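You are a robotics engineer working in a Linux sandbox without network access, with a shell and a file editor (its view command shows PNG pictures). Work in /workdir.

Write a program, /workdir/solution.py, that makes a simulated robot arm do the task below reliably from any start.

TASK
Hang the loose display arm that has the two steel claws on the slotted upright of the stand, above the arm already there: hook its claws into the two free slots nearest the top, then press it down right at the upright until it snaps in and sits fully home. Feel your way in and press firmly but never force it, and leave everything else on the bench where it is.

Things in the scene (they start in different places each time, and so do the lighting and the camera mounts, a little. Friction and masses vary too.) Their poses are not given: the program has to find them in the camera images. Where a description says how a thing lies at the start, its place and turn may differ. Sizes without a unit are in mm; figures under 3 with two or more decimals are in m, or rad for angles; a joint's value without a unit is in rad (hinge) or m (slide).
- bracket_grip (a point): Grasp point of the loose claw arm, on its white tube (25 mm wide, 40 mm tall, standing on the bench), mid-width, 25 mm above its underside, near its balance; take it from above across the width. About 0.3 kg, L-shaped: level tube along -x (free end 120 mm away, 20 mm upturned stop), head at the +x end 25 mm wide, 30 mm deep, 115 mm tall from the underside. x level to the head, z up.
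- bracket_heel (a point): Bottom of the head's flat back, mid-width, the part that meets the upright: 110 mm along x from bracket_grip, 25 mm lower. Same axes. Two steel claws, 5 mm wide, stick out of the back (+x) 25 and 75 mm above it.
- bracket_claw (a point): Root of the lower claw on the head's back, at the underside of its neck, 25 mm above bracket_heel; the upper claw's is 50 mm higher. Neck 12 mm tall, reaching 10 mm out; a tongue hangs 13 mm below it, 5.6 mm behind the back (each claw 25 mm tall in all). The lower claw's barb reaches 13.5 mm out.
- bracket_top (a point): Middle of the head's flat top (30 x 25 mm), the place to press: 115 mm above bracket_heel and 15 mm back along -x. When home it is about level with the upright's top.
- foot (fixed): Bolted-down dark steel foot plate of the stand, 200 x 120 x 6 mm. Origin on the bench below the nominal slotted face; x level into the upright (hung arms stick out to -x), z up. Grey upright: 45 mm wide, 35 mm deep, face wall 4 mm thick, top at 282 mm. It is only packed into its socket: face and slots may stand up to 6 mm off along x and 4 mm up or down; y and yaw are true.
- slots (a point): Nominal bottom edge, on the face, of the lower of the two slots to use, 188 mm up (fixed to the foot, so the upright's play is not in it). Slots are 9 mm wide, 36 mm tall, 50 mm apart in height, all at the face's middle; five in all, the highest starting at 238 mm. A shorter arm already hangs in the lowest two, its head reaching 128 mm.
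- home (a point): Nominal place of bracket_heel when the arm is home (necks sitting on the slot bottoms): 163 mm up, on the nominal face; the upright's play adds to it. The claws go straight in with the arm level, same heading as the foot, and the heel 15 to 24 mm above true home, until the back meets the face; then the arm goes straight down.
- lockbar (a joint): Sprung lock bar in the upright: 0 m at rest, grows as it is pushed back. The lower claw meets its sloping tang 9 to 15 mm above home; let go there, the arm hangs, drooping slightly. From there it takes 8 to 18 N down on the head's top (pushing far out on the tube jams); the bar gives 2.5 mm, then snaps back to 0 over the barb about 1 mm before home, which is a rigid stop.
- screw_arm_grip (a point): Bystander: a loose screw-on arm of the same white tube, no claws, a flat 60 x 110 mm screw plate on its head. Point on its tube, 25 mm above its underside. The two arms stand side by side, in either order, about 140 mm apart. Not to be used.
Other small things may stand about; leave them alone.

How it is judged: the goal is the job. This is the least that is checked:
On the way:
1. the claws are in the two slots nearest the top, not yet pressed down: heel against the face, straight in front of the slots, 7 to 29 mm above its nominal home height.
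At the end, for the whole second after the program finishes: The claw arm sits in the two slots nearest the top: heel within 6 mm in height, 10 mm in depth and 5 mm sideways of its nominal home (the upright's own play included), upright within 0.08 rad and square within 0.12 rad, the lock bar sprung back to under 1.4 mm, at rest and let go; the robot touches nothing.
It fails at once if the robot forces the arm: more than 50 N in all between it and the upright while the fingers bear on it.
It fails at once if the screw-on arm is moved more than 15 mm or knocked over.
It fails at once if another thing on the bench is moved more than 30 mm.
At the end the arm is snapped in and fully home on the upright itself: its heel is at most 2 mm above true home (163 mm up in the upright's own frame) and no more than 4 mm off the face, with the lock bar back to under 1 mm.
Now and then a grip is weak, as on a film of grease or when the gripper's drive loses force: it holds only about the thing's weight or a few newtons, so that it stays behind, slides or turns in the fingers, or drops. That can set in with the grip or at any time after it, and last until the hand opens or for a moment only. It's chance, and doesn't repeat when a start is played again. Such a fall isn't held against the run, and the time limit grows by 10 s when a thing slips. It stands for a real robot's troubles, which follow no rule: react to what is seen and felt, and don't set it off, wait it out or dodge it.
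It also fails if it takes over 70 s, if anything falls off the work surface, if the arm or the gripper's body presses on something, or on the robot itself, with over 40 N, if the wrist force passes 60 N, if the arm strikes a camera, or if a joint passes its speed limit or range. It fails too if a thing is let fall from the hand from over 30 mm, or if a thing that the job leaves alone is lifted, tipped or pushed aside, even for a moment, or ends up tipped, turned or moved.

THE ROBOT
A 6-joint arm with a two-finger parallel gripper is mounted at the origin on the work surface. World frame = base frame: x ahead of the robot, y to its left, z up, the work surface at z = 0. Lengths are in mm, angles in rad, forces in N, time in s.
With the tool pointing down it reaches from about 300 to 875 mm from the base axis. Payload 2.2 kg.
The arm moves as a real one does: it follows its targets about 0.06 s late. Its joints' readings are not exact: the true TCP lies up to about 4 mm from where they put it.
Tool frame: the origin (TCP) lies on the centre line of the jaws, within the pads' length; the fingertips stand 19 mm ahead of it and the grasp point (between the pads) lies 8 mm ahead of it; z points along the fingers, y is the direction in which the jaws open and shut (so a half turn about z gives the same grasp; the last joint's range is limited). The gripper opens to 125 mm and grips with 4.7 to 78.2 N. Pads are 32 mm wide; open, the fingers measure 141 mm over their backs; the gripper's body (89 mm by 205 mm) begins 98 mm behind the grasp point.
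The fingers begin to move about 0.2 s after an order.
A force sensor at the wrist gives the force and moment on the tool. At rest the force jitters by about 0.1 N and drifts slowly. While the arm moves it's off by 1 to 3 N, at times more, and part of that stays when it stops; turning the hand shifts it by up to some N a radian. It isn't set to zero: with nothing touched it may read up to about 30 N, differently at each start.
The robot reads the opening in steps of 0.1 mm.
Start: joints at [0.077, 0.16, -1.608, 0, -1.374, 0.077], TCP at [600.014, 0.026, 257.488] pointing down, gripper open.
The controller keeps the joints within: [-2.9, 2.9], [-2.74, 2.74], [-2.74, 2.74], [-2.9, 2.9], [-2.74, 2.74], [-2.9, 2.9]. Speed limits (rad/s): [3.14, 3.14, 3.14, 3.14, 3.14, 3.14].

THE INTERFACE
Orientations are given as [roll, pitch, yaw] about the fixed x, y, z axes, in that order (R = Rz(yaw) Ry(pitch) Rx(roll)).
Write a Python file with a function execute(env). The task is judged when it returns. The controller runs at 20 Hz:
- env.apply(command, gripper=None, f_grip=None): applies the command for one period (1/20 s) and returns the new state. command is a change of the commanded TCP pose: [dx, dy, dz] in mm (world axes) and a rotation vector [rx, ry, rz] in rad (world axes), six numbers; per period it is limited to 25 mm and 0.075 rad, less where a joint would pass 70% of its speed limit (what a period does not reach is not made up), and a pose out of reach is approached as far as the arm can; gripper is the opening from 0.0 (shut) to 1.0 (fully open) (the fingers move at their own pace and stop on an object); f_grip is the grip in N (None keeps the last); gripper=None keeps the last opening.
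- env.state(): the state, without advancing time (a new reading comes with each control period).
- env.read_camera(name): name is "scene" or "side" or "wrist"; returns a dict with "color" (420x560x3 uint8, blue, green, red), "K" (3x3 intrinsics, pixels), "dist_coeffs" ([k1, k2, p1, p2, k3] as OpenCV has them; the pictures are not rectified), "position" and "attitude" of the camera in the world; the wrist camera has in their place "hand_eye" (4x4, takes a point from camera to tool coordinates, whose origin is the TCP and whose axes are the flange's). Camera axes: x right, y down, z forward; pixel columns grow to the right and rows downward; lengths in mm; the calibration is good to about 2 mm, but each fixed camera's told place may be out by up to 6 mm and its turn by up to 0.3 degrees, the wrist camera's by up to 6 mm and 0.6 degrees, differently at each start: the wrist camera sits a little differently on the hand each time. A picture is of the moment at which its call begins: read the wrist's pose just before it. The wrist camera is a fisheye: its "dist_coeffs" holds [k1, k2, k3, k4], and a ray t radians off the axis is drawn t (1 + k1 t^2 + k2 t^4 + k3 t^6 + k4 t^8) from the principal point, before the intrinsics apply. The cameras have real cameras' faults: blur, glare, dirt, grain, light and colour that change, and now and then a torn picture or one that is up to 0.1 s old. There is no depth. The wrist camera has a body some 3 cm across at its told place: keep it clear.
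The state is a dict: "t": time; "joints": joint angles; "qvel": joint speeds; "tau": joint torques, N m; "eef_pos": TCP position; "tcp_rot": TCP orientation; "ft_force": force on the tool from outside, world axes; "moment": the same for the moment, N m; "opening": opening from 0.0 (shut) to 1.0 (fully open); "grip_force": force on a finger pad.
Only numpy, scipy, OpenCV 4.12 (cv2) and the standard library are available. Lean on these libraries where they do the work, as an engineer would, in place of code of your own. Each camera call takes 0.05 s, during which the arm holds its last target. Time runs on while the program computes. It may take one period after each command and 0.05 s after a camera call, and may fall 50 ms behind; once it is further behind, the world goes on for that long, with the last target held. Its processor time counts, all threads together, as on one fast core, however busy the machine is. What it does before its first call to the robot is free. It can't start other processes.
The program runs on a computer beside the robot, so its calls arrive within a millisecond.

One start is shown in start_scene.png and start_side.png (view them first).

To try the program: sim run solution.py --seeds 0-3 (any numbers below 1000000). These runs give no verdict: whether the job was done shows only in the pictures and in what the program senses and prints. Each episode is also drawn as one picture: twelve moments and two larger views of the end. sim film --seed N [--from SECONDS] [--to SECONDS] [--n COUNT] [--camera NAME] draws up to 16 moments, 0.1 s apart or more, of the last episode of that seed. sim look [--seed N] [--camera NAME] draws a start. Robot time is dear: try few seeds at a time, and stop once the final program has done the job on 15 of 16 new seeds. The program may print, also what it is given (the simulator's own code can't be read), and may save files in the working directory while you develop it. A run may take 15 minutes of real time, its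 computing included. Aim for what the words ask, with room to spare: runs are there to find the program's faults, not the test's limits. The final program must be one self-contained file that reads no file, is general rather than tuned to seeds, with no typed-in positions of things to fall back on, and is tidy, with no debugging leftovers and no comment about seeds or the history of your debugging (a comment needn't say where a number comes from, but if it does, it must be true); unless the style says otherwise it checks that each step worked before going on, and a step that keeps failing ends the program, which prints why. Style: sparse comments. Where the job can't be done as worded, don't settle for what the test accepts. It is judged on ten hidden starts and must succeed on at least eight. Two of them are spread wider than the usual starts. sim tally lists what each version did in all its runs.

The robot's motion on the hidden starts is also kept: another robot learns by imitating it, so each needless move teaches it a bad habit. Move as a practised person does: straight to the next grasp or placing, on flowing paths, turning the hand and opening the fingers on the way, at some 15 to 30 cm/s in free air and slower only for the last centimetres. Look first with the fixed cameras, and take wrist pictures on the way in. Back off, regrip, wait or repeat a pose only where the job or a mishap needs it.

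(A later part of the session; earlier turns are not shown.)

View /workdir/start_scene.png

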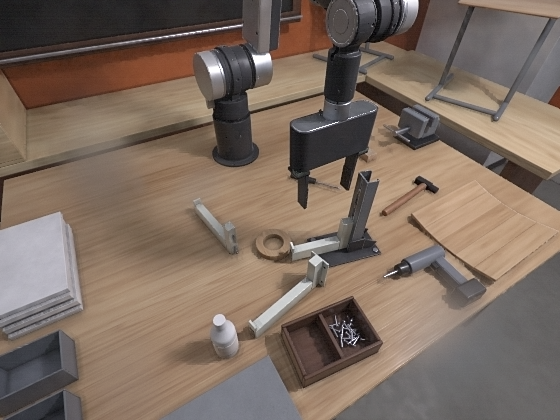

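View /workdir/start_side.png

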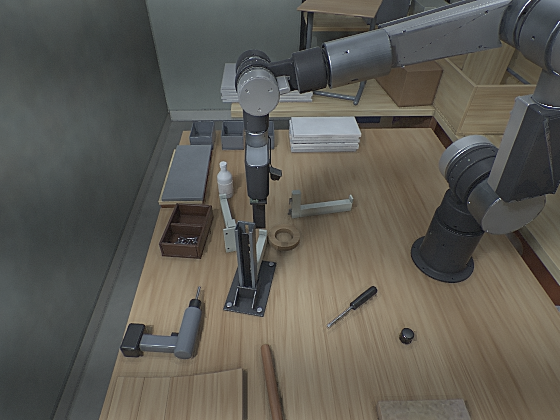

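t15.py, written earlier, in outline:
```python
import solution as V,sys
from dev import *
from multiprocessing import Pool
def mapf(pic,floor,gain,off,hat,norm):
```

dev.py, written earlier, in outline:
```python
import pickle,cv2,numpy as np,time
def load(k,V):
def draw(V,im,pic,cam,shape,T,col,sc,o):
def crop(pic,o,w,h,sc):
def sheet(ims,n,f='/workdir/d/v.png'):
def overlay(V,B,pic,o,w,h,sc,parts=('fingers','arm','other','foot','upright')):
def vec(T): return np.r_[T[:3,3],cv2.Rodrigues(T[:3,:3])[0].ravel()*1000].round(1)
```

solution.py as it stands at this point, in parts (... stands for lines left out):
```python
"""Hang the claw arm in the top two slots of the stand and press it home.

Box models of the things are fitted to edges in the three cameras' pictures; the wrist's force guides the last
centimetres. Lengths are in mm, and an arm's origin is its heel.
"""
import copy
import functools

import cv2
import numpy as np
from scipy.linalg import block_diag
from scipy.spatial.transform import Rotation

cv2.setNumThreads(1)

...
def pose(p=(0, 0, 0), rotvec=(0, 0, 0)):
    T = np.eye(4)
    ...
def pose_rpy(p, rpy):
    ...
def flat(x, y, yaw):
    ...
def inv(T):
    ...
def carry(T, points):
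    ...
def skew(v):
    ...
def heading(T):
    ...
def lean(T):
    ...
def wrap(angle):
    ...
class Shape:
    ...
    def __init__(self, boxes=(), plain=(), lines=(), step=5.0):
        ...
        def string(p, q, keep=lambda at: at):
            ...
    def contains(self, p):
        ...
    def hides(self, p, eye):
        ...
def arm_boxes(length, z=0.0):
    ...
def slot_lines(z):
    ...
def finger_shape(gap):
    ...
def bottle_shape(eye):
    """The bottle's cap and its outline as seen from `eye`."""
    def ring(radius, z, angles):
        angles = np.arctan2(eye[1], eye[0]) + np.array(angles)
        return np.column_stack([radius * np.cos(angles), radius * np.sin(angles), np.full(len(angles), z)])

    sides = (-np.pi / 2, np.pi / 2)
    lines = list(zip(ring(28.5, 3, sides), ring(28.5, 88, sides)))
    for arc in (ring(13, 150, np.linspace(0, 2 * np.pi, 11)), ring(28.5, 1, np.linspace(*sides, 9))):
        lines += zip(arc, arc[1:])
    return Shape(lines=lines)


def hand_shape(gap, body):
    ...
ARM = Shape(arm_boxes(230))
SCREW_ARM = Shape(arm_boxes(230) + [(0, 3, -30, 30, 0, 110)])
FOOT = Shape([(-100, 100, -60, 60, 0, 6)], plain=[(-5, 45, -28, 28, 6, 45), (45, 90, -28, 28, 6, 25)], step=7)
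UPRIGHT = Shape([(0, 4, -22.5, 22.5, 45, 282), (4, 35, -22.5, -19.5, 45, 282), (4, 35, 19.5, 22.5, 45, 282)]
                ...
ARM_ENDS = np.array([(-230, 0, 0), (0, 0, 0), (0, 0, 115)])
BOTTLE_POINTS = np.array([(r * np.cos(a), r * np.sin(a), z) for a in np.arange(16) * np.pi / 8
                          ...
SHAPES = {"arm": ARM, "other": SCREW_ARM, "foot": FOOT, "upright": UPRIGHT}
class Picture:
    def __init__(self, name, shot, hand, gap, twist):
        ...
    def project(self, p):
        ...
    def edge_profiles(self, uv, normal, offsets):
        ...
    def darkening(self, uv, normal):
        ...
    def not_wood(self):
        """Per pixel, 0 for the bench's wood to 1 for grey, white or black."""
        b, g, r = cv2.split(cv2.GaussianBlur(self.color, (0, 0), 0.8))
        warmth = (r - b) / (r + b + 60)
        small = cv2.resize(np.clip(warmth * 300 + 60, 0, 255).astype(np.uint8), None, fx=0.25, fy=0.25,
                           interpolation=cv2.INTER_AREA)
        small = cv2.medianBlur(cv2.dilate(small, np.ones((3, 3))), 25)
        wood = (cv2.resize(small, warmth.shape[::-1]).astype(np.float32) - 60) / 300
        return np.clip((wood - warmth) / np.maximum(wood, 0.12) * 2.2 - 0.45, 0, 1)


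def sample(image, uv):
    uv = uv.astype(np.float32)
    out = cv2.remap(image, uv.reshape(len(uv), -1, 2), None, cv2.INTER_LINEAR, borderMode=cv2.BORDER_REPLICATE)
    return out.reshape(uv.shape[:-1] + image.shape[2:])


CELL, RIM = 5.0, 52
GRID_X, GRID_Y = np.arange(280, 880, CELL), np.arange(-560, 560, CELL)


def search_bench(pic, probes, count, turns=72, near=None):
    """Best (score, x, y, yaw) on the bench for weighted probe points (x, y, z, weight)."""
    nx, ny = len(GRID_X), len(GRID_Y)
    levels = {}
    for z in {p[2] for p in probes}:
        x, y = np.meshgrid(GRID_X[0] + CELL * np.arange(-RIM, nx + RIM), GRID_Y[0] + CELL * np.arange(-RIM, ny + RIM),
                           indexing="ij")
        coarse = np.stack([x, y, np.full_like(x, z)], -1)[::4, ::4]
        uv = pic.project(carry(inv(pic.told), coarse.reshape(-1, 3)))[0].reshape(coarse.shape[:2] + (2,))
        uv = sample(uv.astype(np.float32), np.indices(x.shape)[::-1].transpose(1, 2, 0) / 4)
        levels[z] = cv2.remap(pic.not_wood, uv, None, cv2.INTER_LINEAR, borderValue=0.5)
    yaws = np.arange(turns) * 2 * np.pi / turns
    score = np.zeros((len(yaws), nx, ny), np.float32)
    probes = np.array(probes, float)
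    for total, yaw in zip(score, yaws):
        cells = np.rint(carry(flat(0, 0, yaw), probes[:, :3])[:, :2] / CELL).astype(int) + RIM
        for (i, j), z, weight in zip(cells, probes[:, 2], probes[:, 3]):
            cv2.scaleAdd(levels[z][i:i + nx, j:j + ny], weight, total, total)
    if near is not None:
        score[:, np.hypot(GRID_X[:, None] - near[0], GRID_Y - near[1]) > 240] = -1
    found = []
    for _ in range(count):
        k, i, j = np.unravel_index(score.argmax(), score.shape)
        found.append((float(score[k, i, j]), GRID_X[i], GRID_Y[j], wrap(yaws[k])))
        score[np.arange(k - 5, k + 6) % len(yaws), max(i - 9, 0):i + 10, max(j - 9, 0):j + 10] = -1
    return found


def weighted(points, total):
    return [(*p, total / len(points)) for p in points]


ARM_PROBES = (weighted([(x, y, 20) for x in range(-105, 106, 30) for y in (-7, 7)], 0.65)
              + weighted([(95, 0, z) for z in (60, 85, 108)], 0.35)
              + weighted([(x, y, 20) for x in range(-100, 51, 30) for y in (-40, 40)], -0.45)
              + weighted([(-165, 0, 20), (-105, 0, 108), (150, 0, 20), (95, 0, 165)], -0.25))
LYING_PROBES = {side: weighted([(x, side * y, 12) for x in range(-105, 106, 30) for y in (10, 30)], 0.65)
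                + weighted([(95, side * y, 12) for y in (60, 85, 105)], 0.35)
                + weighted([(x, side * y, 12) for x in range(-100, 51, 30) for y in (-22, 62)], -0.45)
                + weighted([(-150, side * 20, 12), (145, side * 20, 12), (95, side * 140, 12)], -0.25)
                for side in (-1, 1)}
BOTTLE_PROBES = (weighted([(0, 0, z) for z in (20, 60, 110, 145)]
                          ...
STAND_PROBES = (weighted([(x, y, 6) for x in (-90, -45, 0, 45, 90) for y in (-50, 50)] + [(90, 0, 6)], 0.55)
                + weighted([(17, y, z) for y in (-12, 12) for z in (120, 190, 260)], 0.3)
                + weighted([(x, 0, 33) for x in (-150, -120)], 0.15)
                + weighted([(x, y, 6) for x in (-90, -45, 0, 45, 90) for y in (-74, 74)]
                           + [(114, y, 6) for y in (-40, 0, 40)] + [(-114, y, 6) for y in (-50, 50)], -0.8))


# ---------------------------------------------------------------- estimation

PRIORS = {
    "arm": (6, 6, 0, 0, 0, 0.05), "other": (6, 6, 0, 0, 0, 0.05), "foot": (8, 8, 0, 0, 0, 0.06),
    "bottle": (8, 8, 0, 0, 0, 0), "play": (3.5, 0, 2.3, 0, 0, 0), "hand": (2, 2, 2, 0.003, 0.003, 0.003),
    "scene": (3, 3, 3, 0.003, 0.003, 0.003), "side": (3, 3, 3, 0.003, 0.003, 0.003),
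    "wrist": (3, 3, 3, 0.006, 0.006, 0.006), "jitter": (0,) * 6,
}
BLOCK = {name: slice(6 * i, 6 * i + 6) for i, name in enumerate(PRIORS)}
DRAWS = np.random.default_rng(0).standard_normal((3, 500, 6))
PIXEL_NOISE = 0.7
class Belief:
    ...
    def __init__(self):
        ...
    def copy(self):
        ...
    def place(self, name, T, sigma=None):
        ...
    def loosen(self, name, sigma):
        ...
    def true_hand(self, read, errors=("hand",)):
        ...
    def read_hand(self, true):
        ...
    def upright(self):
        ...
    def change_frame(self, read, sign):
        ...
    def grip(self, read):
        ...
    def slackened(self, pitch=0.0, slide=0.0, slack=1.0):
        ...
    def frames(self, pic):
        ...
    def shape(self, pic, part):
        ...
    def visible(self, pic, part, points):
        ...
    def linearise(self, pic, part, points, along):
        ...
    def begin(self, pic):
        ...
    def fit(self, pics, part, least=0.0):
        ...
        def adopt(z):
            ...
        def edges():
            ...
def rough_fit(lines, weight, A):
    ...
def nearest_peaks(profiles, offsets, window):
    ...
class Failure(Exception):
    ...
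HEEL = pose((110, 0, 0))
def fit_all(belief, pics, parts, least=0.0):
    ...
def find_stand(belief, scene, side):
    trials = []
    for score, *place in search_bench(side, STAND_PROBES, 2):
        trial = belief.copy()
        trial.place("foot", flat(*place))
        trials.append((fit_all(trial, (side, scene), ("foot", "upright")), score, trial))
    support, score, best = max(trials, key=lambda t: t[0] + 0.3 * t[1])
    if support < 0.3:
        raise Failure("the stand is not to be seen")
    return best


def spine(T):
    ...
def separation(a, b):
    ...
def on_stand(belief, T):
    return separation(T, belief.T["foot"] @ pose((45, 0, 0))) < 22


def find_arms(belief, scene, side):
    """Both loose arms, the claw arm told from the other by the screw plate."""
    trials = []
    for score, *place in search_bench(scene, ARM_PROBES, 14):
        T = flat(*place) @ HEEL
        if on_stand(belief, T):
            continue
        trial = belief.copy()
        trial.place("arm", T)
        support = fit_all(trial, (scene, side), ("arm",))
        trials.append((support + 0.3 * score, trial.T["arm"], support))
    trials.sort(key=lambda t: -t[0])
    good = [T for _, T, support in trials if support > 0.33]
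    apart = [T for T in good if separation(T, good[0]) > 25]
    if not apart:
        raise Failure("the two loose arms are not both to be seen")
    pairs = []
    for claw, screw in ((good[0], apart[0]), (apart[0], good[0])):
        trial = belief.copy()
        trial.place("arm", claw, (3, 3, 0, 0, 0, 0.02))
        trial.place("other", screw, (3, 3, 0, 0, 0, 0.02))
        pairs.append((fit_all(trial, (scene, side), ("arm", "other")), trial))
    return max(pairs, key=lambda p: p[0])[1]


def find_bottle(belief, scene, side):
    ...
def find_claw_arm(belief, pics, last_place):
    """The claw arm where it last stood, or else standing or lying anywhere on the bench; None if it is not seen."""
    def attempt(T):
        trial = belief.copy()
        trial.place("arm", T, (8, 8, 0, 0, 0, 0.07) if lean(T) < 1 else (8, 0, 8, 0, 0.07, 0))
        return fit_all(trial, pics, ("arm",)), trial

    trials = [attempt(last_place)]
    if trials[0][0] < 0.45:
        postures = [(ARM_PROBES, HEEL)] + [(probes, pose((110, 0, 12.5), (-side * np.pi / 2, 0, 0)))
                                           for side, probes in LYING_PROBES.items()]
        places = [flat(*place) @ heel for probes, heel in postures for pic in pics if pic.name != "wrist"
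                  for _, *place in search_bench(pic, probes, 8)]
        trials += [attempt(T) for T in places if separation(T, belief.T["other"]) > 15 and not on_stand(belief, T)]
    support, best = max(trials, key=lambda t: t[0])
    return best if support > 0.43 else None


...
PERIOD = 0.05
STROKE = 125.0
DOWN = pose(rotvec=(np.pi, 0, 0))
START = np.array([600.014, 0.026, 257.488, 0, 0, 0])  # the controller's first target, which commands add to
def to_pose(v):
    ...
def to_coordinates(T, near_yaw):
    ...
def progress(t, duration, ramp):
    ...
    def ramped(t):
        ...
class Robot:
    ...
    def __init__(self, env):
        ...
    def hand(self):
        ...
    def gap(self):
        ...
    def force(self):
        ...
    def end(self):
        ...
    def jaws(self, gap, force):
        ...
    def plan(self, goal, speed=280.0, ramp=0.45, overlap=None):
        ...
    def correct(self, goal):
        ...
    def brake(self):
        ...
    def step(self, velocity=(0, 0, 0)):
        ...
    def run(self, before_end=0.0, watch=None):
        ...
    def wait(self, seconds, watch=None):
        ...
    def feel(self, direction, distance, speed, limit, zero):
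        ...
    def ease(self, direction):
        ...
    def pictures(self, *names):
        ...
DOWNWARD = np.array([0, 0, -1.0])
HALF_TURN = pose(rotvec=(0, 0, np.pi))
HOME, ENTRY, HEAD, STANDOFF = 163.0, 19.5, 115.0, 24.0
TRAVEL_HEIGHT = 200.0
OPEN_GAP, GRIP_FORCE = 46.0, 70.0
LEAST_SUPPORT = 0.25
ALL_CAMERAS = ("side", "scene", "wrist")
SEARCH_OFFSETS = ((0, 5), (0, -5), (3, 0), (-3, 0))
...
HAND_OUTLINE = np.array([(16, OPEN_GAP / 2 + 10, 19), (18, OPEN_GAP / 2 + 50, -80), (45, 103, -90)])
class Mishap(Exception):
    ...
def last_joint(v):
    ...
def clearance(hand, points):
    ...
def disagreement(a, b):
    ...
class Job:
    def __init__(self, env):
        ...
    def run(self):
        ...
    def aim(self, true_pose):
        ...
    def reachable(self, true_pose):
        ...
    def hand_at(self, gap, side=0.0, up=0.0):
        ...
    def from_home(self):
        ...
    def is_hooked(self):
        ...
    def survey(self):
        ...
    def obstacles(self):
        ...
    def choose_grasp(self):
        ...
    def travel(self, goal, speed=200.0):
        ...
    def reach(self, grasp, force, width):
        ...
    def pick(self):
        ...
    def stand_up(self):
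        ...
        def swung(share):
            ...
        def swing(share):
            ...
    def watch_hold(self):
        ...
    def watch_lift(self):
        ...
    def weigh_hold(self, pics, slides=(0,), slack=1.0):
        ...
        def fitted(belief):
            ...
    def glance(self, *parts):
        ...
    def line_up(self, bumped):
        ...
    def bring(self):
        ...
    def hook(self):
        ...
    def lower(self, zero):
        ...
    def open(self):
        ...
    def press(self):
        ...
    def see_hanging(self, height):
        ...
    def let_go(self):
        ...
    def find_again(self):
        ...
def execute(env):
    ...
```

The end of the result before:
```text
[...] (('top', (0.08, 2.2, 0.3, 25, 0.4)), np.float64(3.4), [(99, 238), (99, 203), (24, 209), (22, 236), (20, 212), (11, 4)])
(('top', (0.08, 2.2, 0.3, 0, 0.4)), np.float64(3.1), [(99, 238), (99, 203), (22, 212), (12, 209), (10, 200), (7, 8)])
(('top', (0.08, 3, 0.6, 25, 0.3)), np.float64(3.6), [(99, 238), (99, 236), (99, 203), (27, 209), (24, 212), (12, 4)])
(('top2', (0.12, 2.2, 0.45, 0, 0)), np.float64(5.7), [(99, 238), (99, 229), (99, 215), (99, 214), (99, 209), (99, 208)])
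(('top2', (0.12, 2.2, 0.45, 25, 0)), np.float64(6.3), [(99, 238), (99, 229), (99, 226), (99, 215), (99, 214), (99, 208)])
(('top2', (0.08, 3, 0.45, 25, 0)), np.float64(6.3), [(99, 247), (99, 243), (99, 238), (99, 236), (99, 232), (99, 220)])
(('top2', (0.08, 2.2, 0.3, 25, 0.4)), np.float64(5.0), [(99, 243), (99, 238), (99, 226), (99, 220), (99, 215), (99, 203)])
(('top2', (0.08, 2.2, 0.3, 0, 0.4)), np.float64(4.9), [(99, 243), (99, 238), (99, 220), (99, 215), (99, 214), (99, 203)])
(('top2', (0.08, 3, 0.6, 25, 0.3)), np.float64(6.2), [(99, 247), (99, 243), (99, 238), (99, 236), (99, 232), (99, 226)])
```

```bash
cd /workdir && cat > t16.py <<'P'
from t15 import *
ims=[]
for k in map(int,sys.argv[1:]):
    p=load(k,V)['scene'];B,G=GT[k];B=B.copy();B.place('arm',G[0]);B.place('other',G[1])
    ims+= [overlay(V,B,p,(50,140),270,220,1.45,('arm','other'))]
    p.color=np.dstack([mapf(p,.08,2.2,.3,0,.4)*255]*3);ims+=[crop(p,np.array((50,140)),270,220,1.45)]
sheet(ims,4)
P
python3 t16.py 238 203 200 209 212 214 217 244
```

View /workdir/d/v.png

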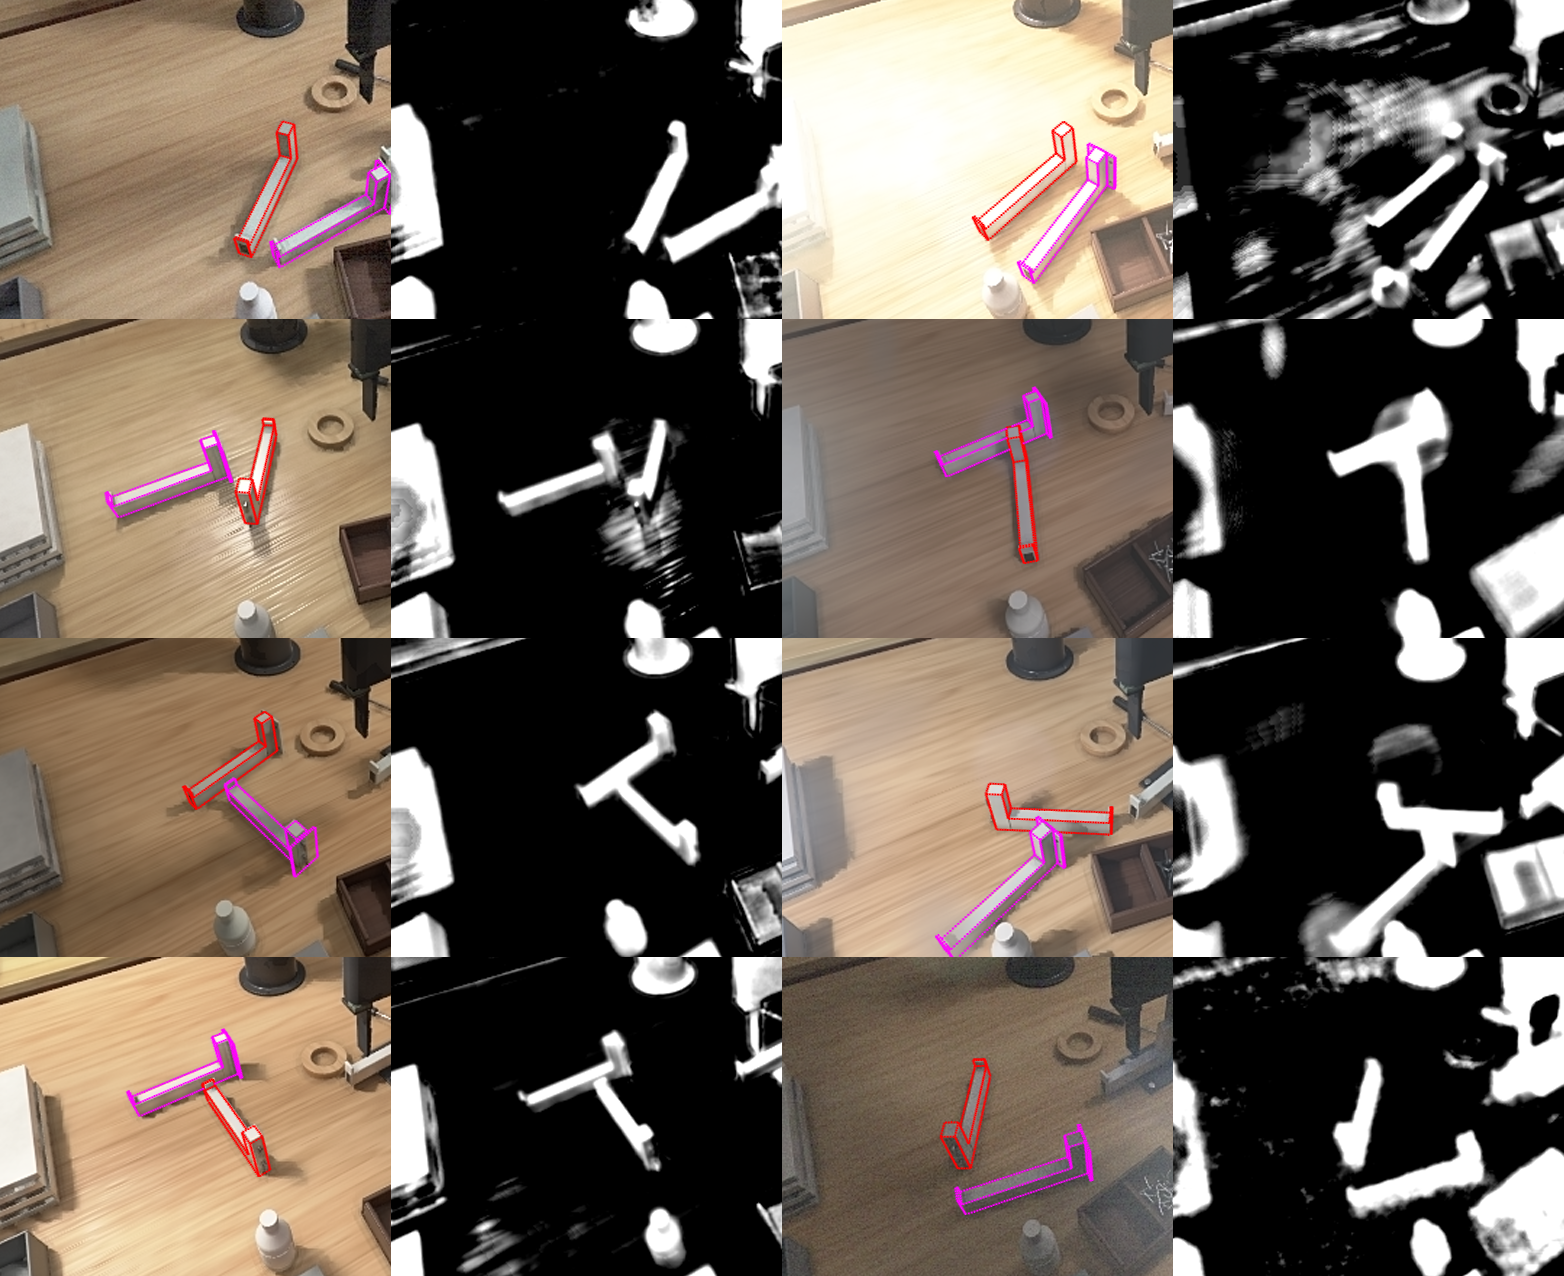

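```bash
cd /workdir && cat > t17.py <<'P'
import solution as V,sys
from dev import *
from multiprocessing import Pool
from t15 import mapf
GT=pickle.load(open('d/GT.pkl','rb'))
from solution import GRID_X,GRID_Y,CELL,RIM,carry,inv,flat,sample,wrap
def grain(pic,k,blur,hp):
    gx,gy=cv2.Sobel(pic.opponent,-1,1,0,scale=1/8),cv2.Sobel(pic.opponent,-1,0,1,scale=1/8)
    one=np.ones((1,3));f=np.dstack([cv2.transform(gy*gy-gx*gx,one),cv2.transform(-2*gx*gy,one)])
    size=np.sqrt(cv2.magnitude(f[...,0],f[...,1]))[...,None]+1e-3
    f=f/(size*(size+k))
    return cv2.GaussianBlur(f,(0,0),blur)-(cv2.blur(f,(hp,hp)) if hp else 0)
def search(pic,G,probes,count,turns=72):
    nx,ny=len(GRID_X),len(GRID_Y);L={}
    for z in {p[2] for p in probes}:
        x,y=np.meshgrid(GRID_X[0]+CELL*np.arange(-RIM,nx+RIM),GRID_Y[0]+CELL*np.arange(-RIM,ny+RIM),indexing='ij')
        coarse=np.stack([x,y,np.full_like(x,z)],-1)[::4,::4]
        uv,d=pic.project(carry(inv(pic.told),coarse.reshape(-1,3)));d=d@pic.told[:3,:3].T
        at=np.indices(x.shape)[::-1].transpose(1,2,0)/4
        uv=sample(uv.reshape(coarse.shape[:2]+(2,)).astype(np.float32),at)
        d=(d[:,0]+1j*d[:,1]).reshape(coarse.shape)
        L[z]=(cv2.remap(pic.not_wood,uv,None,1,borderValue=.5),cv2.remap(G,uv,None,1),d)
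    yaws=np.arange(turns)*2*np.pi/turns;score=np.zeros((turns,nx,ny),np.float32);probes=np.array(probes,float);cache={}
    def layer(z,kind,t):
        if kind==0:return L[z][0]
        t=0 if kind==3 else (t+(kind-1)*18)%36
        key=(z,kind==3,t)
        if key not in cache:
            a=yaws[t];v=L[z][2]@((0,0,1) if kind==3 else (np.cos(a),np.sin(a),0));v=(v/abs(v))**2
            v=cv2.resize(np.dstack([v.real,v.imag]).astype(np.float32),L[z][0].shape[::-1])
            cache[key]=cv2.transform(v*L[z][1],np.ones((1,2)))
        return cache[key]
    for t,(total,yaw) in enumerate(zip(score,yaws)):
        cells=np.rint(carry(flat(0,0,yaw),probes[:,:3])[:,:2]/CELL).astype(int)+RIM
        for (i,j),(z,weight,kind) in zip(cells,probes[:,2:]):
            cv2.scaleAdd(layer(z,int(kind),t)[i:i+nx,j:j+ny],weight,total,total)
    found=[]
    for _ in range(count):
        k,i,j=np.unravel_index(score.argmax(),score.shape)
        found.append((float(score[k,i,j]),GRID_X[i],GRID_Y[j],wrap(yaws[k])))
        score[np.arange(k-5,k+6)%turns,max(i-9,0):i+10,max(j-9,0):j+10]=-1
    return found
w=lambda pts,tot,kind=0:[(*p,tot/len(pts),kind) for p in pts]
def E(s): return (w([(x,y,40) for x in range(-110,71,30) for y in (-12.5,12.5)],s,1)+w([(x,y,0) for x in range(-110,101,35) for y in (-12.5,12.5)],.5*s,1)
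  +w([(95,y,115) for y in (-12.5,12.5)],.2*s,1)+w([(x,0,115) for x in (80,110)]+[(-121,0,60),(80,0,40)],.4*s,2)+w([(x,y,z) for x in (80,110) for y in (-12.5,12.5) for z in (60,90)],.6*s,3))
old=[(*p,0) for p in V.ARM_PROBES]
soft=w([(x,y,20) for x in range(-105,106,30) for y in (-7,7)],.65)+w([(95,0,z) for z in (60,90,115)],.35)+w([(x,y,20) for x in range(-100,51,30) for y in (-40,40)],-.45)
PR={'e':E(1),'o1':old+E(1),'o2':old+E(2),'s1':soft+E(1),'s2':soft+E(2),'s3':soft+E(3)}
def ev(a):
    pr,cfg,norm=a;out=[]
    for k,(B,G) in GT.items():
        p=load(k,V)['scene']
        if norm:p.__dict__['not_wood']=mapf(p,.08,2.2,.3,0,.4)
        t=time.time();c=[V.flat(*q[1:])@V.HEEL for q in search(p,grain(p,*cfg),PR[pr],40)];t=time.time()-t
        c=[T for T in c if V.separation(T,B.T['foot']@V.pose((100,0,0)))>50]
        out.append((max(next((i for i,T in enumerate(c) if np.linalg.norm(V.carry(T@V.inv(V.HEEL),(0,0,0))-V.carry(g@V.inv(V.HEEL),(0,0,0)))<22 and abs(V.wrap(V.heading(T)-V.heading(g)))<.15),99) for g in G),k))
    return a,round(t,2),round(float(np.mean([min(o[0],30) for o in out])),1),sorted(out)[::-1][:6]
if __name__=='__main__':
  with Pool(4) as P:
    for r in P.imap(ev,[(pr,c,n) for pr in PR for c,n in [((4,1.2,15),0),((4,1.2,15),1),((2,1.2,15),1),((4,1.2,0),1)]]):print(r)
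P
OMP_NUM_THREADS=1 OPENBLAS_NUM_THREADS=1 python3 t17.py
```

```text
(('e', (4, 1.2, 15), 0), 0.1, 3.4, [(99, 217), (17, 3), (12, 200), (10, 227), (9, 219), (9, 2)])
(('e', (4, 1.2, 15), 1), 0.1, 3.4, [(99, 217), (17, 3), (12, 200), (10, 227), (9, 219), (9, 2)])
(('e', (2, 1.2, 15), 1), 0.1, 3.6, [(99, 217), (17, 3), (12, 200), (12, 2), (11, 211), (10, 227)])
(('e', (4, 1.2, 0), 1), 0.1, 2.2, [(99, 236), (99, 217), (6, 3), (3, 247), (3, 240), (3, 228)])
(('o1', (4, 1.2, 15), 0), 0.13, 1.6, [(15, 219), (8, 3), (5, 20), (4, 240), (3, 224), (3, 211)])
(('o1', (4, 1.2, 15), 1), 0.14, 1.3, [(6, 3), (4, 240), (3, 224), (3, 203), (3, 200), (3, 11)])
(('o1', (2, 1.2, 15), 1), 0.14, 1.3, [(7, 3), (4, 240), (4, 200), (3, 224), (3, 211), (3, 203)])
(('o1', (4, 1.2, 0), 1), 0.13, 1.2, [(3, 240), (3, 224), (3, 3), (2, 247), (2, 228), (2, 211)])
(('o2', (4, 1.2, 15), 0), 0.13, 1.5, [(8, 3), (6, 219), (5, 240), (5, 200), (4, 20), (3, 247)])
(('o2', (4, 1.2, 15), 1), 0.13, 1.4, [(8, 3), (5, 240), (5, 200), (3, 247), (3, 236), (3, 224)])
(('o2', (2, 1.2, 15), 1), 0.13, 1.5, [(7, 3), (6, 240), (6, 200), (4, 211), (4, 203), (4, 20)])
(('o2', (4, 1.2, 0), 1), 0.12, 1.2, [(3, 240), (3, 228), (3, 224), (3, 3), (2, 247), (2, 232)])
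(('s1', (4, 1.2, 15), 0), 0.12, 2.0, [(25, 219), (8, 3), (7, 208), (6, 20), (5, 247), (5, 240)])
(('s1', (4, 1.2, 15), 1), 0.11, 1.6, [(8, 3), (6, 240), (6, 20), (5, 200), (4, 247), (4, 211)])
(('s1', (2, 1.2, 15), 1), 0.12, 1.6, [(7, 240), (7, 3), (6, 20), (5, 200), (4, 247), (4, 211)])
(('s1', (4, 1.2, 0), 1), 0.12, 1.2, [(5, 3), (3, 247), (3, 240), (3, 228), (3, 224), (3, 200)])
(('s2', (4, 1.2, 15), 0), 0.12, 1.9, [(14, 219), (8, 3), (7, 240), (6, 211), (6, 20), (5, 247)])
(('s2', (4, 1.2, 15), 1), 0.15, 1.8, [(9, 3), (7, 240), (6, 200), (5, 247), (5, 224), (5, 211)])
(('s2', (2, 1.2, 15), 1), 0.14, 1.8, [(8, 3), (7, 240), (7, 211), (7, 200), (6, 247), (5, 20)])
(('s2', (4, 1.2, 0), 1), 0.13, 1.3, [(5, 3), (3, 247), (3, 240), (3, 228), (3, 224), (3, 215)])
(('s3', (4, 1.2, 15), 0), 0.15, 1.9, [(9, 3), (8, 240), (7, 219), (7, 200), (6, 211), (5, 247)])
(('s3', (4, 1.2, 15), 1), 0.14, 1.9, [(10, 3), (8, 240), (7, 200), (6, 211), (5, 247), (5, 224)])
(('s3', (2, 1.2, 15), 1), 0.14, 2.0, [(9, 200), (9, 3), (8, 211), (7, 247), (7, 240), (5, 224)])
(('s3', (4, 1.2, 0), 1), 0.13, 1.3, [(5, 3), (3, 247), (3, 240), (3, 228), (3, 224), (3, 215)])
```

```bash
cd /workdir && python3 - <<'P'
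s=open('vis.py').read()
s=s.replace('''        return np.clip((wood - warmth) / np.maximum(wood, 0.12) * 2.2 - 0.45, 0, 1)
''','''        return np.clip((wood - warmth) / np.maximum(wood, 0.12) * 2.2 - 0.45, 0, 1)

    @functools.cached_property
    def edge_field(self):
        """Per pixel, a vector at twice the angle of the edge there, 0 to 1 long by the edge's strength."""
        gx, gy = cv2.Sobel(self.opponent, -1, 1, 0, scale=1 / 8), cv2.Sobel(self.opponent, -1, 0, 1, scale=1 / 8)
        field = np.dstack([cv2.transform(part, np.ones((1, 3))) for part in (gy * gy - gx * gx, -2 * gx * gy)])
        strength = np.sqrt(cv2.magnitude(*cv2.split(field)))[..., None] + 1e-3
        return cv2.GaussianBlur(field / (strength * (strength + 4)), (0, 0), 1.2)
''')
a=s.index("CELL, RIM = 5.0");b=s.index("    if near is not None:")
s=s[:a]+'''CELL, RIM = 5.0, 52
GRID_X, GRID_Y = np.arange(280, 880, CELL), np.arange(-560, 560, CELL)
NOT_WOOD, EDGE_X, EDGE_Y, EDGE_Z = range(4)


class Level:
    """A picture redrawn on the bench's grid, as if all it shows lay at one height."""

    def __init__(self, pic, z):
        x, y = np.meshgrid(*(grid[0] + CELL * np.arange(-RIM, len(grid) + RIM) for grid in (GRID_X, GRID_Y)),
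                           indexing="ij")
        coarse = np.stack([x, y, np.full_like(x, z)], -1)[::4, ::4]
        uv, duv = pic.project(carry(inv(pic.told), coarse.reshape(-1, 3)))
        uv = sample(uv.reshape(len(coarse), -1, 2).astype(np.float32), np.indices(x.shape)[::-1].transpose(1, 2, 0) / 4)
        self.not_wood = cv2.remap(pic.not_wood, uv, None, cv2.INTER_LINEAR, borderValue=0.5)
        self.edge_field = cv2.remap(pic.edge_field, uv, None, cv2.INTER_LINEAR)
        self.drawn = ((duv[:, 0] + 1j * duv[:, 1]) @ pic.told[:3, :3].T).reshape(coarse.shape)

    def cue(self, kind, yaw):
        if kind == NOT_WOOD:
            return self.not_wood
        angle = 2 * np.angle(self.drawn @ flat(0, 0, yaw)[:3, kind - EDGE_X]).astype(np.float32)
        expected = cv2.resize(np.dstack([np.cos(angle), np.sin(angle)]), self.not_wood.shape[::-1])
        return cv2.transform(expected * self.edge_field, np.ones((1, 2)))


def search_bench(pic, probes, count, turns=72, near=None):
    """Best (score, x, y, yaw) on the bench for groups of probe points (cue, weight, points)."""
    nx, ny = len(GRID_X), len(GRID_Y)
    level = functools.cache(lambda z: Level(pic, z))
    cue = functools.cache(lambda z, kind, yaw: level(z).cue(kind, yaw))
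    yaws = np.arange(turns) * 2 * np.pi / turns
    score = np.zeros((turns, nx, ny), np.float32)
    for total, yaw in zip(score, yaws):
        for kind, weight, points in probes:
            cells = np.rint(carry(flat(0, 0, yaw), points)[:, :2] / CELL).astype(int) + RIM
            axis = round(yaw % np.pi, 3) if kind in (EDGE_X, EDGE_Y) else 0
            for (i, j), (_, _, z) in zip(cells, points):
                cv2.scaleAdd(cue(z, kind, axis)[i:i + nx, j:j + ny], weight / len(points), total, total)
'''+s[b:]
a=s.index("def weighted(");b=s.index("# ---------------------------------------------------------------- estimation")
s=s[:a]+'''def lattice(xs, ys, zs):
    return list(itertools.product(xs, ys, zs))


def ring(radius, z, count):
    return [(radius * np.cos(a), radius * np.sin(a), z) for a in np.arange(count) * 2 * np.pi / count]


def lying_probes(side):
    return [(NOT_WOOD, 0.65, lattice(range(-105, 106, 30), (10 * side, 30 * side), [12])),
            (NOT_WOOD, 0.35, lattice([95], (60 * side, 85 * side, 105 * side), [12])),
            (NOT_WOOD, -0.45, lattice(range(-100, 51, 30), (-22 * side, 62 * side), [12])),
            (NOT_WOOD, -0.25, [(-150, 20 * side, 12), (145, 20 * side, 12), (95, 140 * side, 12)]),
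            (EDGE_X, 1.5, lattice(range(-110, 71, 30), (0, 40 * side), (0, 25))),
            (EDGE_Y, 1.2, lattice((80, 110), (55 * side, 80 * side, 105 * side), (0, 25)))]


SIDES = (-12.5, 12.5)
ARM_PROBES = [(NOT_WOOD, 0.65, lattice(range(-105, 106, 30), (-7, 7), [20])),
              (NOT_WOOD, 0.35, lattice([95], [0], (60, 90, 115))),
              (NOT_WOOD, -0.45, lattice(range(-100, 51, 30), (-40, 40), [20])),
              (NOT_WOOD, -0.25, [(-165, 0, 20), (-105, 0, 115), (150, 0, 20), (95, 0, 165)]),
              (EDGE_X, 1.5, lattice(range(-110, 71, 30), SIDES, [40])),
              (EDGE_X, 0.75, lattice(range(-110, 101, 35), SIDES, [0])),
              (EDGE_X, 0.3, lattice([95], SIDES, [115])),
              (EDGE_Y, 0.6, [(80, 0, 115), (110, 0, 115), (-121, 0, 60), (80, 0, 40)]),
              (EDGE_Z, 0.9, lattice((80, 110), SIDES, (60, 90)))]
BOTTLE_PROBES = [(NOT_WOOD, 1.0, lattice([0], [0], (20, 60, 110, 145)) + ring(20, 60, 4)),
                 (NOT_WOOD, -0.4, ring(65, 60, 8))]
STAND_PROBES = [(NOT_WOOD, 0.55, lattice(range(-90, 91, 45), (-50, 50), [6]) + [(90, 0, 6)]),
                (NOT_WOOD, 0.3, lattice([17], (-12, 12), (120, 190, 260))),
                (NOT_WOOD, 0.15, lattice((-150, -120), [0], [33])),
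                (NOT_WOOD, -0.8, lattice(range(-90, 91, 45), (-74, 74), [6]) + lattice([114], (-40, 0, 40), [6])
                 + lattice([-114], (-50, 50), [6])),
                (EDGE_X, 0.8, lattice(range(-90, 91, 45), (-60, 60), [6])),
                (EDGE_Y, 0.4, lattice([100], (-40, 0, 40), [6]))]


'''+s[b:]
s=s.replace("import functools\n","import functools\nimport itertools\n")
s=s.replace('''(ARM_PROBES, HEEL)] + [(probes, pose((110, 0, 12.5), (-side * np.pi / 2, 0, 0)))
                                           for side, probes in LYING_PROBES.items()]''','''(ARM_PROBES, HEEL)] + [(lying_probes(side), pose((110, 0, 12.5), (-side * np.pi / 2, 0, 0)))
                                           for side in (-1, 1)]''')
s=s.replace("def ring(radius, z, angles):","def arc(radius, z, angles):").replace("zip(ring(28.5, 3, sides), ring(28.5, 88, sides))","zip(arc(28.5, 3, sides), arc(28.5, 88, sides))")
s=s.replace('''for arc in (ring(13, 150, np.linspace(0, 2 * np.pi, 11)), ring(28.5, 1, np.linspace(*sides, 9))):
        lines += zip(arc, arc[1:])''','''for rim in (arc(13, 150, np.linspace(0, 2 * np.pi, 11)), arc(28.5, 1, np.linspace(*sides, 9))):
        lines += zip(rim, rim[1:])''')
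s=s.replace('''    return separation(T, belief.T["foot"] @ pose((45, 0, 0))) < 22''','''    on_foot = (np.abs(spine(inv(belief.T["foot"]) @ T)) < (95, 55)).all(1).any()
    return on_foot or separation(T, belief.T["foot"] @ pose((45, 0, 0))) < 22''')
s=s.replace("trials.append((support + 0.3 * score, trial.T","trials.append((support + 0.15 * score, trial.T").replace("if support > 0.33]","if support > 0.3]")
s=s.replace("search_bench(side, STAND_PROBES, 2)","search_bench(side, STAND_PROBES, 3)")
open('vis.py','w').write(s)
P
cat vis.py task.py > solution.py
cat > t18.py <<'P'
import solution as V,sys,os
from dev import *
from multiprocessing import Pool
GT=pickle.load(open('d/GT.pkl','rb'))
log=[];_f=V.fit_all
def f(b,p,parts,least=0.):
    r=_f(b,p,parts,least);log.append((parts,r,b));return r
V.fit_all=f
def ev(k):
    log.clear();P=load(k,V);sc,sd=P['scene'],P['side'];t=time.process_time()
    try:
        B=V.find_stand(V.Belief(),sc,sd);B=V.find_arms(B,sc,sd);B=V.find_bottle(B,sc,sd)
    except V.Failure as e:return k,str(e),None,None
    t=time.process_time()-t
    st=sorted([l[1] for l in log if l[0]==('foot','upright')])[::-1];pr=[l[1] for l in log if l[0]==('arm','other')]
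    ar=[(l[1],l[2].T['arm']) for l in log if l[0]==('arm',)]
    gh=max([s for s,T in ar if min(V.separation(T,B.T[n]) for n in ('arm','other'))>25]+[0])
    err=max(min(np.linalg.norm(g[:3,3]-B.T[n][:3,3]) for g in GT[k][1]) for n in ('arm','other')) if k in GT else -1
    J=V.Job.__new__(V.Job);J.belief=B;J.robot=type('R',(),{'goal':V.START})
    try:J.choose_grasp();g='%d %d'%(J.grasp[0,3]+110,J.grasp[0,0])
    except V.Failure as e:g=str(e)
    im=overlay(V,B,sc,(50,130),270,250,1.15,('arm','other','bottle'));cv2.putText(im,str(k),(3,15),0,.5,(255,255,255))
    return k,'t%.2f stand %.2f/%.2f pair %.3f (%.2f) ghost %.2f err %.0f bottle %d grasp %s'%(t,*st[:2],abs(pr[0]-pr[1]),max(pr),gh,err,'bottle' in B.known,g),im,abs(pr[0]-pr[1])
if __name__=='__main__':
    ks=list(GT) if len(sys.argv)<2 else range(int(sys.argv[1]),int(sys.argv[2]))
    with Pool(4) as P:R=P.map(ev,ks)
    for r in R:print(*r[:2])
    R=sorted([r for r in R if r[2] is not None],key=lambda r:r[3]);sheet([r[2] for r in R[:20]],5)
P
OMP_NUM_THREADS=1 OPENBLAS_NUM_THREADS=1 python3 t18.py
```

View /workdir/d/v.png

```text
0 t0.57 stand 0.61/0.46 pair 0.094 (0.59) ghost 0.41 err 3 bottle 1 grasp 0 -1
1 t0.46 stand 0.60/0.46 pair 0.050 (0.48) ghost 0.26 err 3 bottle 1 grasp 5 1
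2 t0.46 stand 0.61/0.40 pair 0.064 (0.55) ghost 0.25 err 3 bottle 1 grasp 0 1
3 t0.45 stand 0.59/0.48 pair 0.072 (0.53) ghost 0.17 err 2 bottle 1 grasp 40 -1
4 t0.44 stand 0.53/0.29 pair 0.032 (0.54) ghost 0.38 err 3 bottle 0 grasp 0 1
5 t0.57 stand 0.60/0.50 pair 0.065 (0.52) ghost 0.44 err 3 bottle 0 grasp 0 1
6 t0.54 stand 0.53/0.41 pair 0.069 (0.51) ghost 0.23 err 3 bottle 1 grasp 0 -1
7 t0.45 stand 0.63/0.48 pair 0.076 (0.50) ghost 0.23 err 6 bottle 1 grasp 0 -1
8 t0.43 stand 0.60/0.27 pair 0.007 (0.47) ghost 0.24 err 21 bottle 1 grasp 0 1
9 t0.46 stand 0.58/0.45 pair 0.064 (0.56) ghost 0.35 err 2 bottle 1 grasp 0 1
10 t0.45 stand 0.54/0.41 pair 0.051 (0.49) ghost 0.20 err 4 bottle 0 grasp 0 -1
11 t0.45 stand 0.60/0.25 pair 0.034 (0.55) ghost 0.17 err 3 bottle 0 grasp 0 -1
12 t0.44 stand 0.55/0.28 pair 0.082 (0.55) ghost 0.21 err 4 bottle 1 grasp 0 -1
13 t0.45 stand 0.61/0.47 pair 0.042 (0.51) ghost 0.34 err 8 bottle 1 grasp 0 1
14 t0.40 stand 0.57/0.48 pair 0.035 (0.54) ghost 0.27 err 4 bottle 1 grasp 0 -1
15 t0.55 stand 0.52/0.40 pair 0.045 (0.55) ghost 0.29 err 2 bottle 0 grasp 0 1
16 t0.52 stand 0.53/0.41 pair 0.034 (0.55) ghost 0.28 err 3 bottle 1 grasp 0 1
17 t0.46 stand 0.62/0.46 pair 0.041 (0.56) ghost 0.26 err 3 bottle 0 grasp 20 -1
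18 t0.46 stand 0.58/0.43 pair 0.053 (0.55) ghost 0.30 err 3 bottle 0 grasp 0 1
19 t0.49 stand 0.56/0.24 pair 0.078 (0.56) ghost 0.35 err 5 bottle 1 grasp 0 1
20 t0.51 stand 0.54/0.42 pair 0.057 (0.53) ghost 0.22 err 3 bottle 1 grasp 0 -1
21 t0.48 stand 0.55/0.44 pair 0.063 (0.50) ghost 0.26 err 5 bottle 1 grasp 0 1
22 t0.44 stand 0.62/0.50 pair 0.076 (0.56) ghost 0.23 err 3 bottle 0 grasp 0 1
23 t0.46 stand 0.58/0.46 pair 0.035 (0.51) ghost 0.27 err 1 bottle 0 grasp 0 -1
102 t0.50 stand 0.58/0.32 pair 0.075 (0.55) ghost 0.17 err 4 bottle 0 grasp 0 1
200 t0.45 stand 0.52/0.39 pair 0.050 (0.56) ghost 0.20 err 4 bottle 0 grasp 35 1
201 t0.43 stand 0.56/0.27 pair 0.033 (0.53) ghost 0.30 err 4 bottle 0 grasp 0 1
202 t0.50 stand 0.55/0.45 pair 0.079 (0.53) ghost 0.31 err 3 bottle 1 grasp 0 1
203 t0.49 stand 0.58/0.44 pair 0.070 (0.52) ghost 0.20 err 3 bottle 1 grasp 0 1
204 t0.44 stand 0.58/0.46 pair 0.072 (0.48) ghost 0.28 err 3 bottle 0 grasp 0 1
205 t0.45 stand 0.64/0.28 pair 0.022 (0.57) ghost 0.26 err 6 bottle 0 grasp 0 -1
206 t0.45 stand 0.52/0.42 pair 0.059 (0.54) ghost 0.28 err 4 bottle 0 grasp 0 -1
207 t0.49 stand 0.49/0.34 pair 0.060 (0.57) ghost 0.25 err 3 bottle 0 grasp 0 -1
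208 t0.49 stand 0.56/0.42 pair 0.078 (0.53) ghost 0.27 err 3 bottle 0 grasp 0 1
209 t0.54 stand 0.58/0.48 pair 0.057 (0.51) ghost 0.27 err 3 bottle 1 grasp 0 -1
210 t0.51 stand 0.61/0.47 pair 0.085 (0.54) ghost 0.24 err 3 bottle 1 grasp 0 -1
211 t0.52 stand 0.50/0.37 pair 0.060 (0.56) ghost 0.20 err 4 bottle 1 grasp 0 -1
212 t0.49 stand 0.58/0.46 pair 0.036 (0.48) ghost 0.24 err 5 bottle 1 grasp 0 1
213 t0.45 stand 0.59/0.46 pair 0.062 (0.52) ghost 0.24 err 4 bottle 0 grasp 0 1
214 t0.51 stand 0.57/0.45 pair 0.052 (0.53) ghost 0.26 err 3 bottle 0 grasp 35 -1
215 t0.50 stand 0.59/0.46 pair 0.037 (0.48) ghost 0.24 err 3 bottle 1 grasp 0 -1
216 t0.49 stand 0.58/0.47 pair 0.055 (0.50) ghost 0.32 err 6 bottle 0 grasp 0 1
217 t0.46 stand 0.57/0.25 pair 0.067 (0.56) ghost 0.31 err 5 bottle 0 grasp 0 1
218 t0.44 stand 0.51/0.40 pair 0.031 (0.48) ghost 0.23 err 5 bottle 0 grasp 0 1
219 t0.45 stand 0.60/0.27 pair 0.085 (0.53) ghost 0.27 err 7 bottle 0 grasp 0 -1
220 t0.46 stand 0.59/0.31 pair 0.075 (0.62) ghost 0.29 err 2 bottle 1 grasp 0 1
221 t0.46 stand 0.59/0.46 pair 0.054 (0.49) ghost 0.33 err 4 bottle 0 grasp 0 -1
222 t0.43 stand 0.58/0.29 pair 0.042 (0.52) ghost 0.24 err 4 bottle 0 grasp 0 1
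223 t0.45 stand 0.52/0.41 pair 0.072 (0.53) ghost 0.25 err 5 bottle 0 grasp 0 -1
224 t0.47 stand 0.63/0.29 pair 0.085 (0.61) ghost 0.24 err 4 bottle 0 grasp 0 -1
225 t0.49 stand 0.59/0.46 pair 0.051 (0.52) ghost 0.25 err 4 bottle 1 grasp 0 1
226 t0.49 stand 0.54/0.32 pair 0.075 (0.54) ghost 0.23 err 3 bottle 0 grasp 35 1
227 t0.47 stand 0.55/0.28 pair 0.053 (0.50) ghost 0.36 err 5 bottle 0 grasp 0 1
228 t0.54 stand 0.56/0.34 pair 0.068 (0.59) ghost 0.33 err 3 bottle 1 grasp 0 -1
229 t0.46 stand 0.59/0.43 pair 0.048 (0.51) ghost 0.23 err 3 bottle 0 grasp 0 1
230 t0.46 stand 0.57/0.34 pair 0.058 (0.60) ghost 0.17 err 2 bottle 0 grasp 0 1
231 t0.46 stand 0.59/0.32 pair 0.077 (0.56) ghost 0.20 err 2 bottle 1 grasp 0 1
232 t0.46 stand 0.57/0.46 pair 0.085 (0.58) ghost 0.24 err 2 bottle 1 grasp 0 1
233 t0.50 stand 0.56/0.42 pair 0.031 (0.53) ghost 0.26 err 1 bottle 1 grasp 0 1
234 t0.50 stand 0.59/0.45 pair 0.054 (0.57) ghost 0.36 err 3 bottle 1 grasp 0 -1
235 t0.50 stand 0.54/0.41 pair 0.052 (0.48) ghost 0.26 err 4 bottle 1 grasp 0 1
236 t0.45 stand 0.59/0.46 pair 0.064 (0.55) ghost 0.22 err 2 bottle 1 grasp 0 1
237 t0.47 stand 0.57/0.34 pair 0.076 (0.57) ghost 0.31 err 4 bottle 1 grasp 0 -1
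238 t0.45 stand 0.59/0.48 pair 0.090 (0.56) ghost 0.22 err 5 bottle 1 grasp 0 1
239 t0.43 stand 0.54/0.29 pair 0.069 (0.53) ghost 0.17 err 5 bottle 0 grasp 0 1
240 t0.50 stand 0.55/0.41 pair 0.082 (0.58) ghost 0.20 err 3 bottle 1 grasp 0 -1
241 t0.45 stand 0.56/0.44 pair 0.050 (0.41) ghost 0.25 err 4 bottle 0 grasp 0 1
242 t0.53 stand 0.57/0.27 pair 0.051 (0.53) ghost 0.24 err 3 bottle 0 grasp 0 1
243 t0.52 stand 0.54/0.43 pair 0.093 (0.55) ghost 0.26 err 2 bottle 1 grasp 0 1
244 t0.51 stand 0.53/0.43 pair 0.033 (0.42) ghost 0.20 err 4 bottle 0 grasp 0 1
245 t0.51 stand 0.53/0.44 pair 0.060 (0.51) ghost 0.28 err 1 bottle 1 grasp 0 1
246 t0.50 stand 0.60/0.48 pair 0.017 (0.51) ghost 0.30 err 3 bottle 0 grasp 0 1
247 t0.58 stand 0.55/0.27 pair 0.077 (0.59) ghost 0.25 err 3 bottle 1 grasp 0 -1
```

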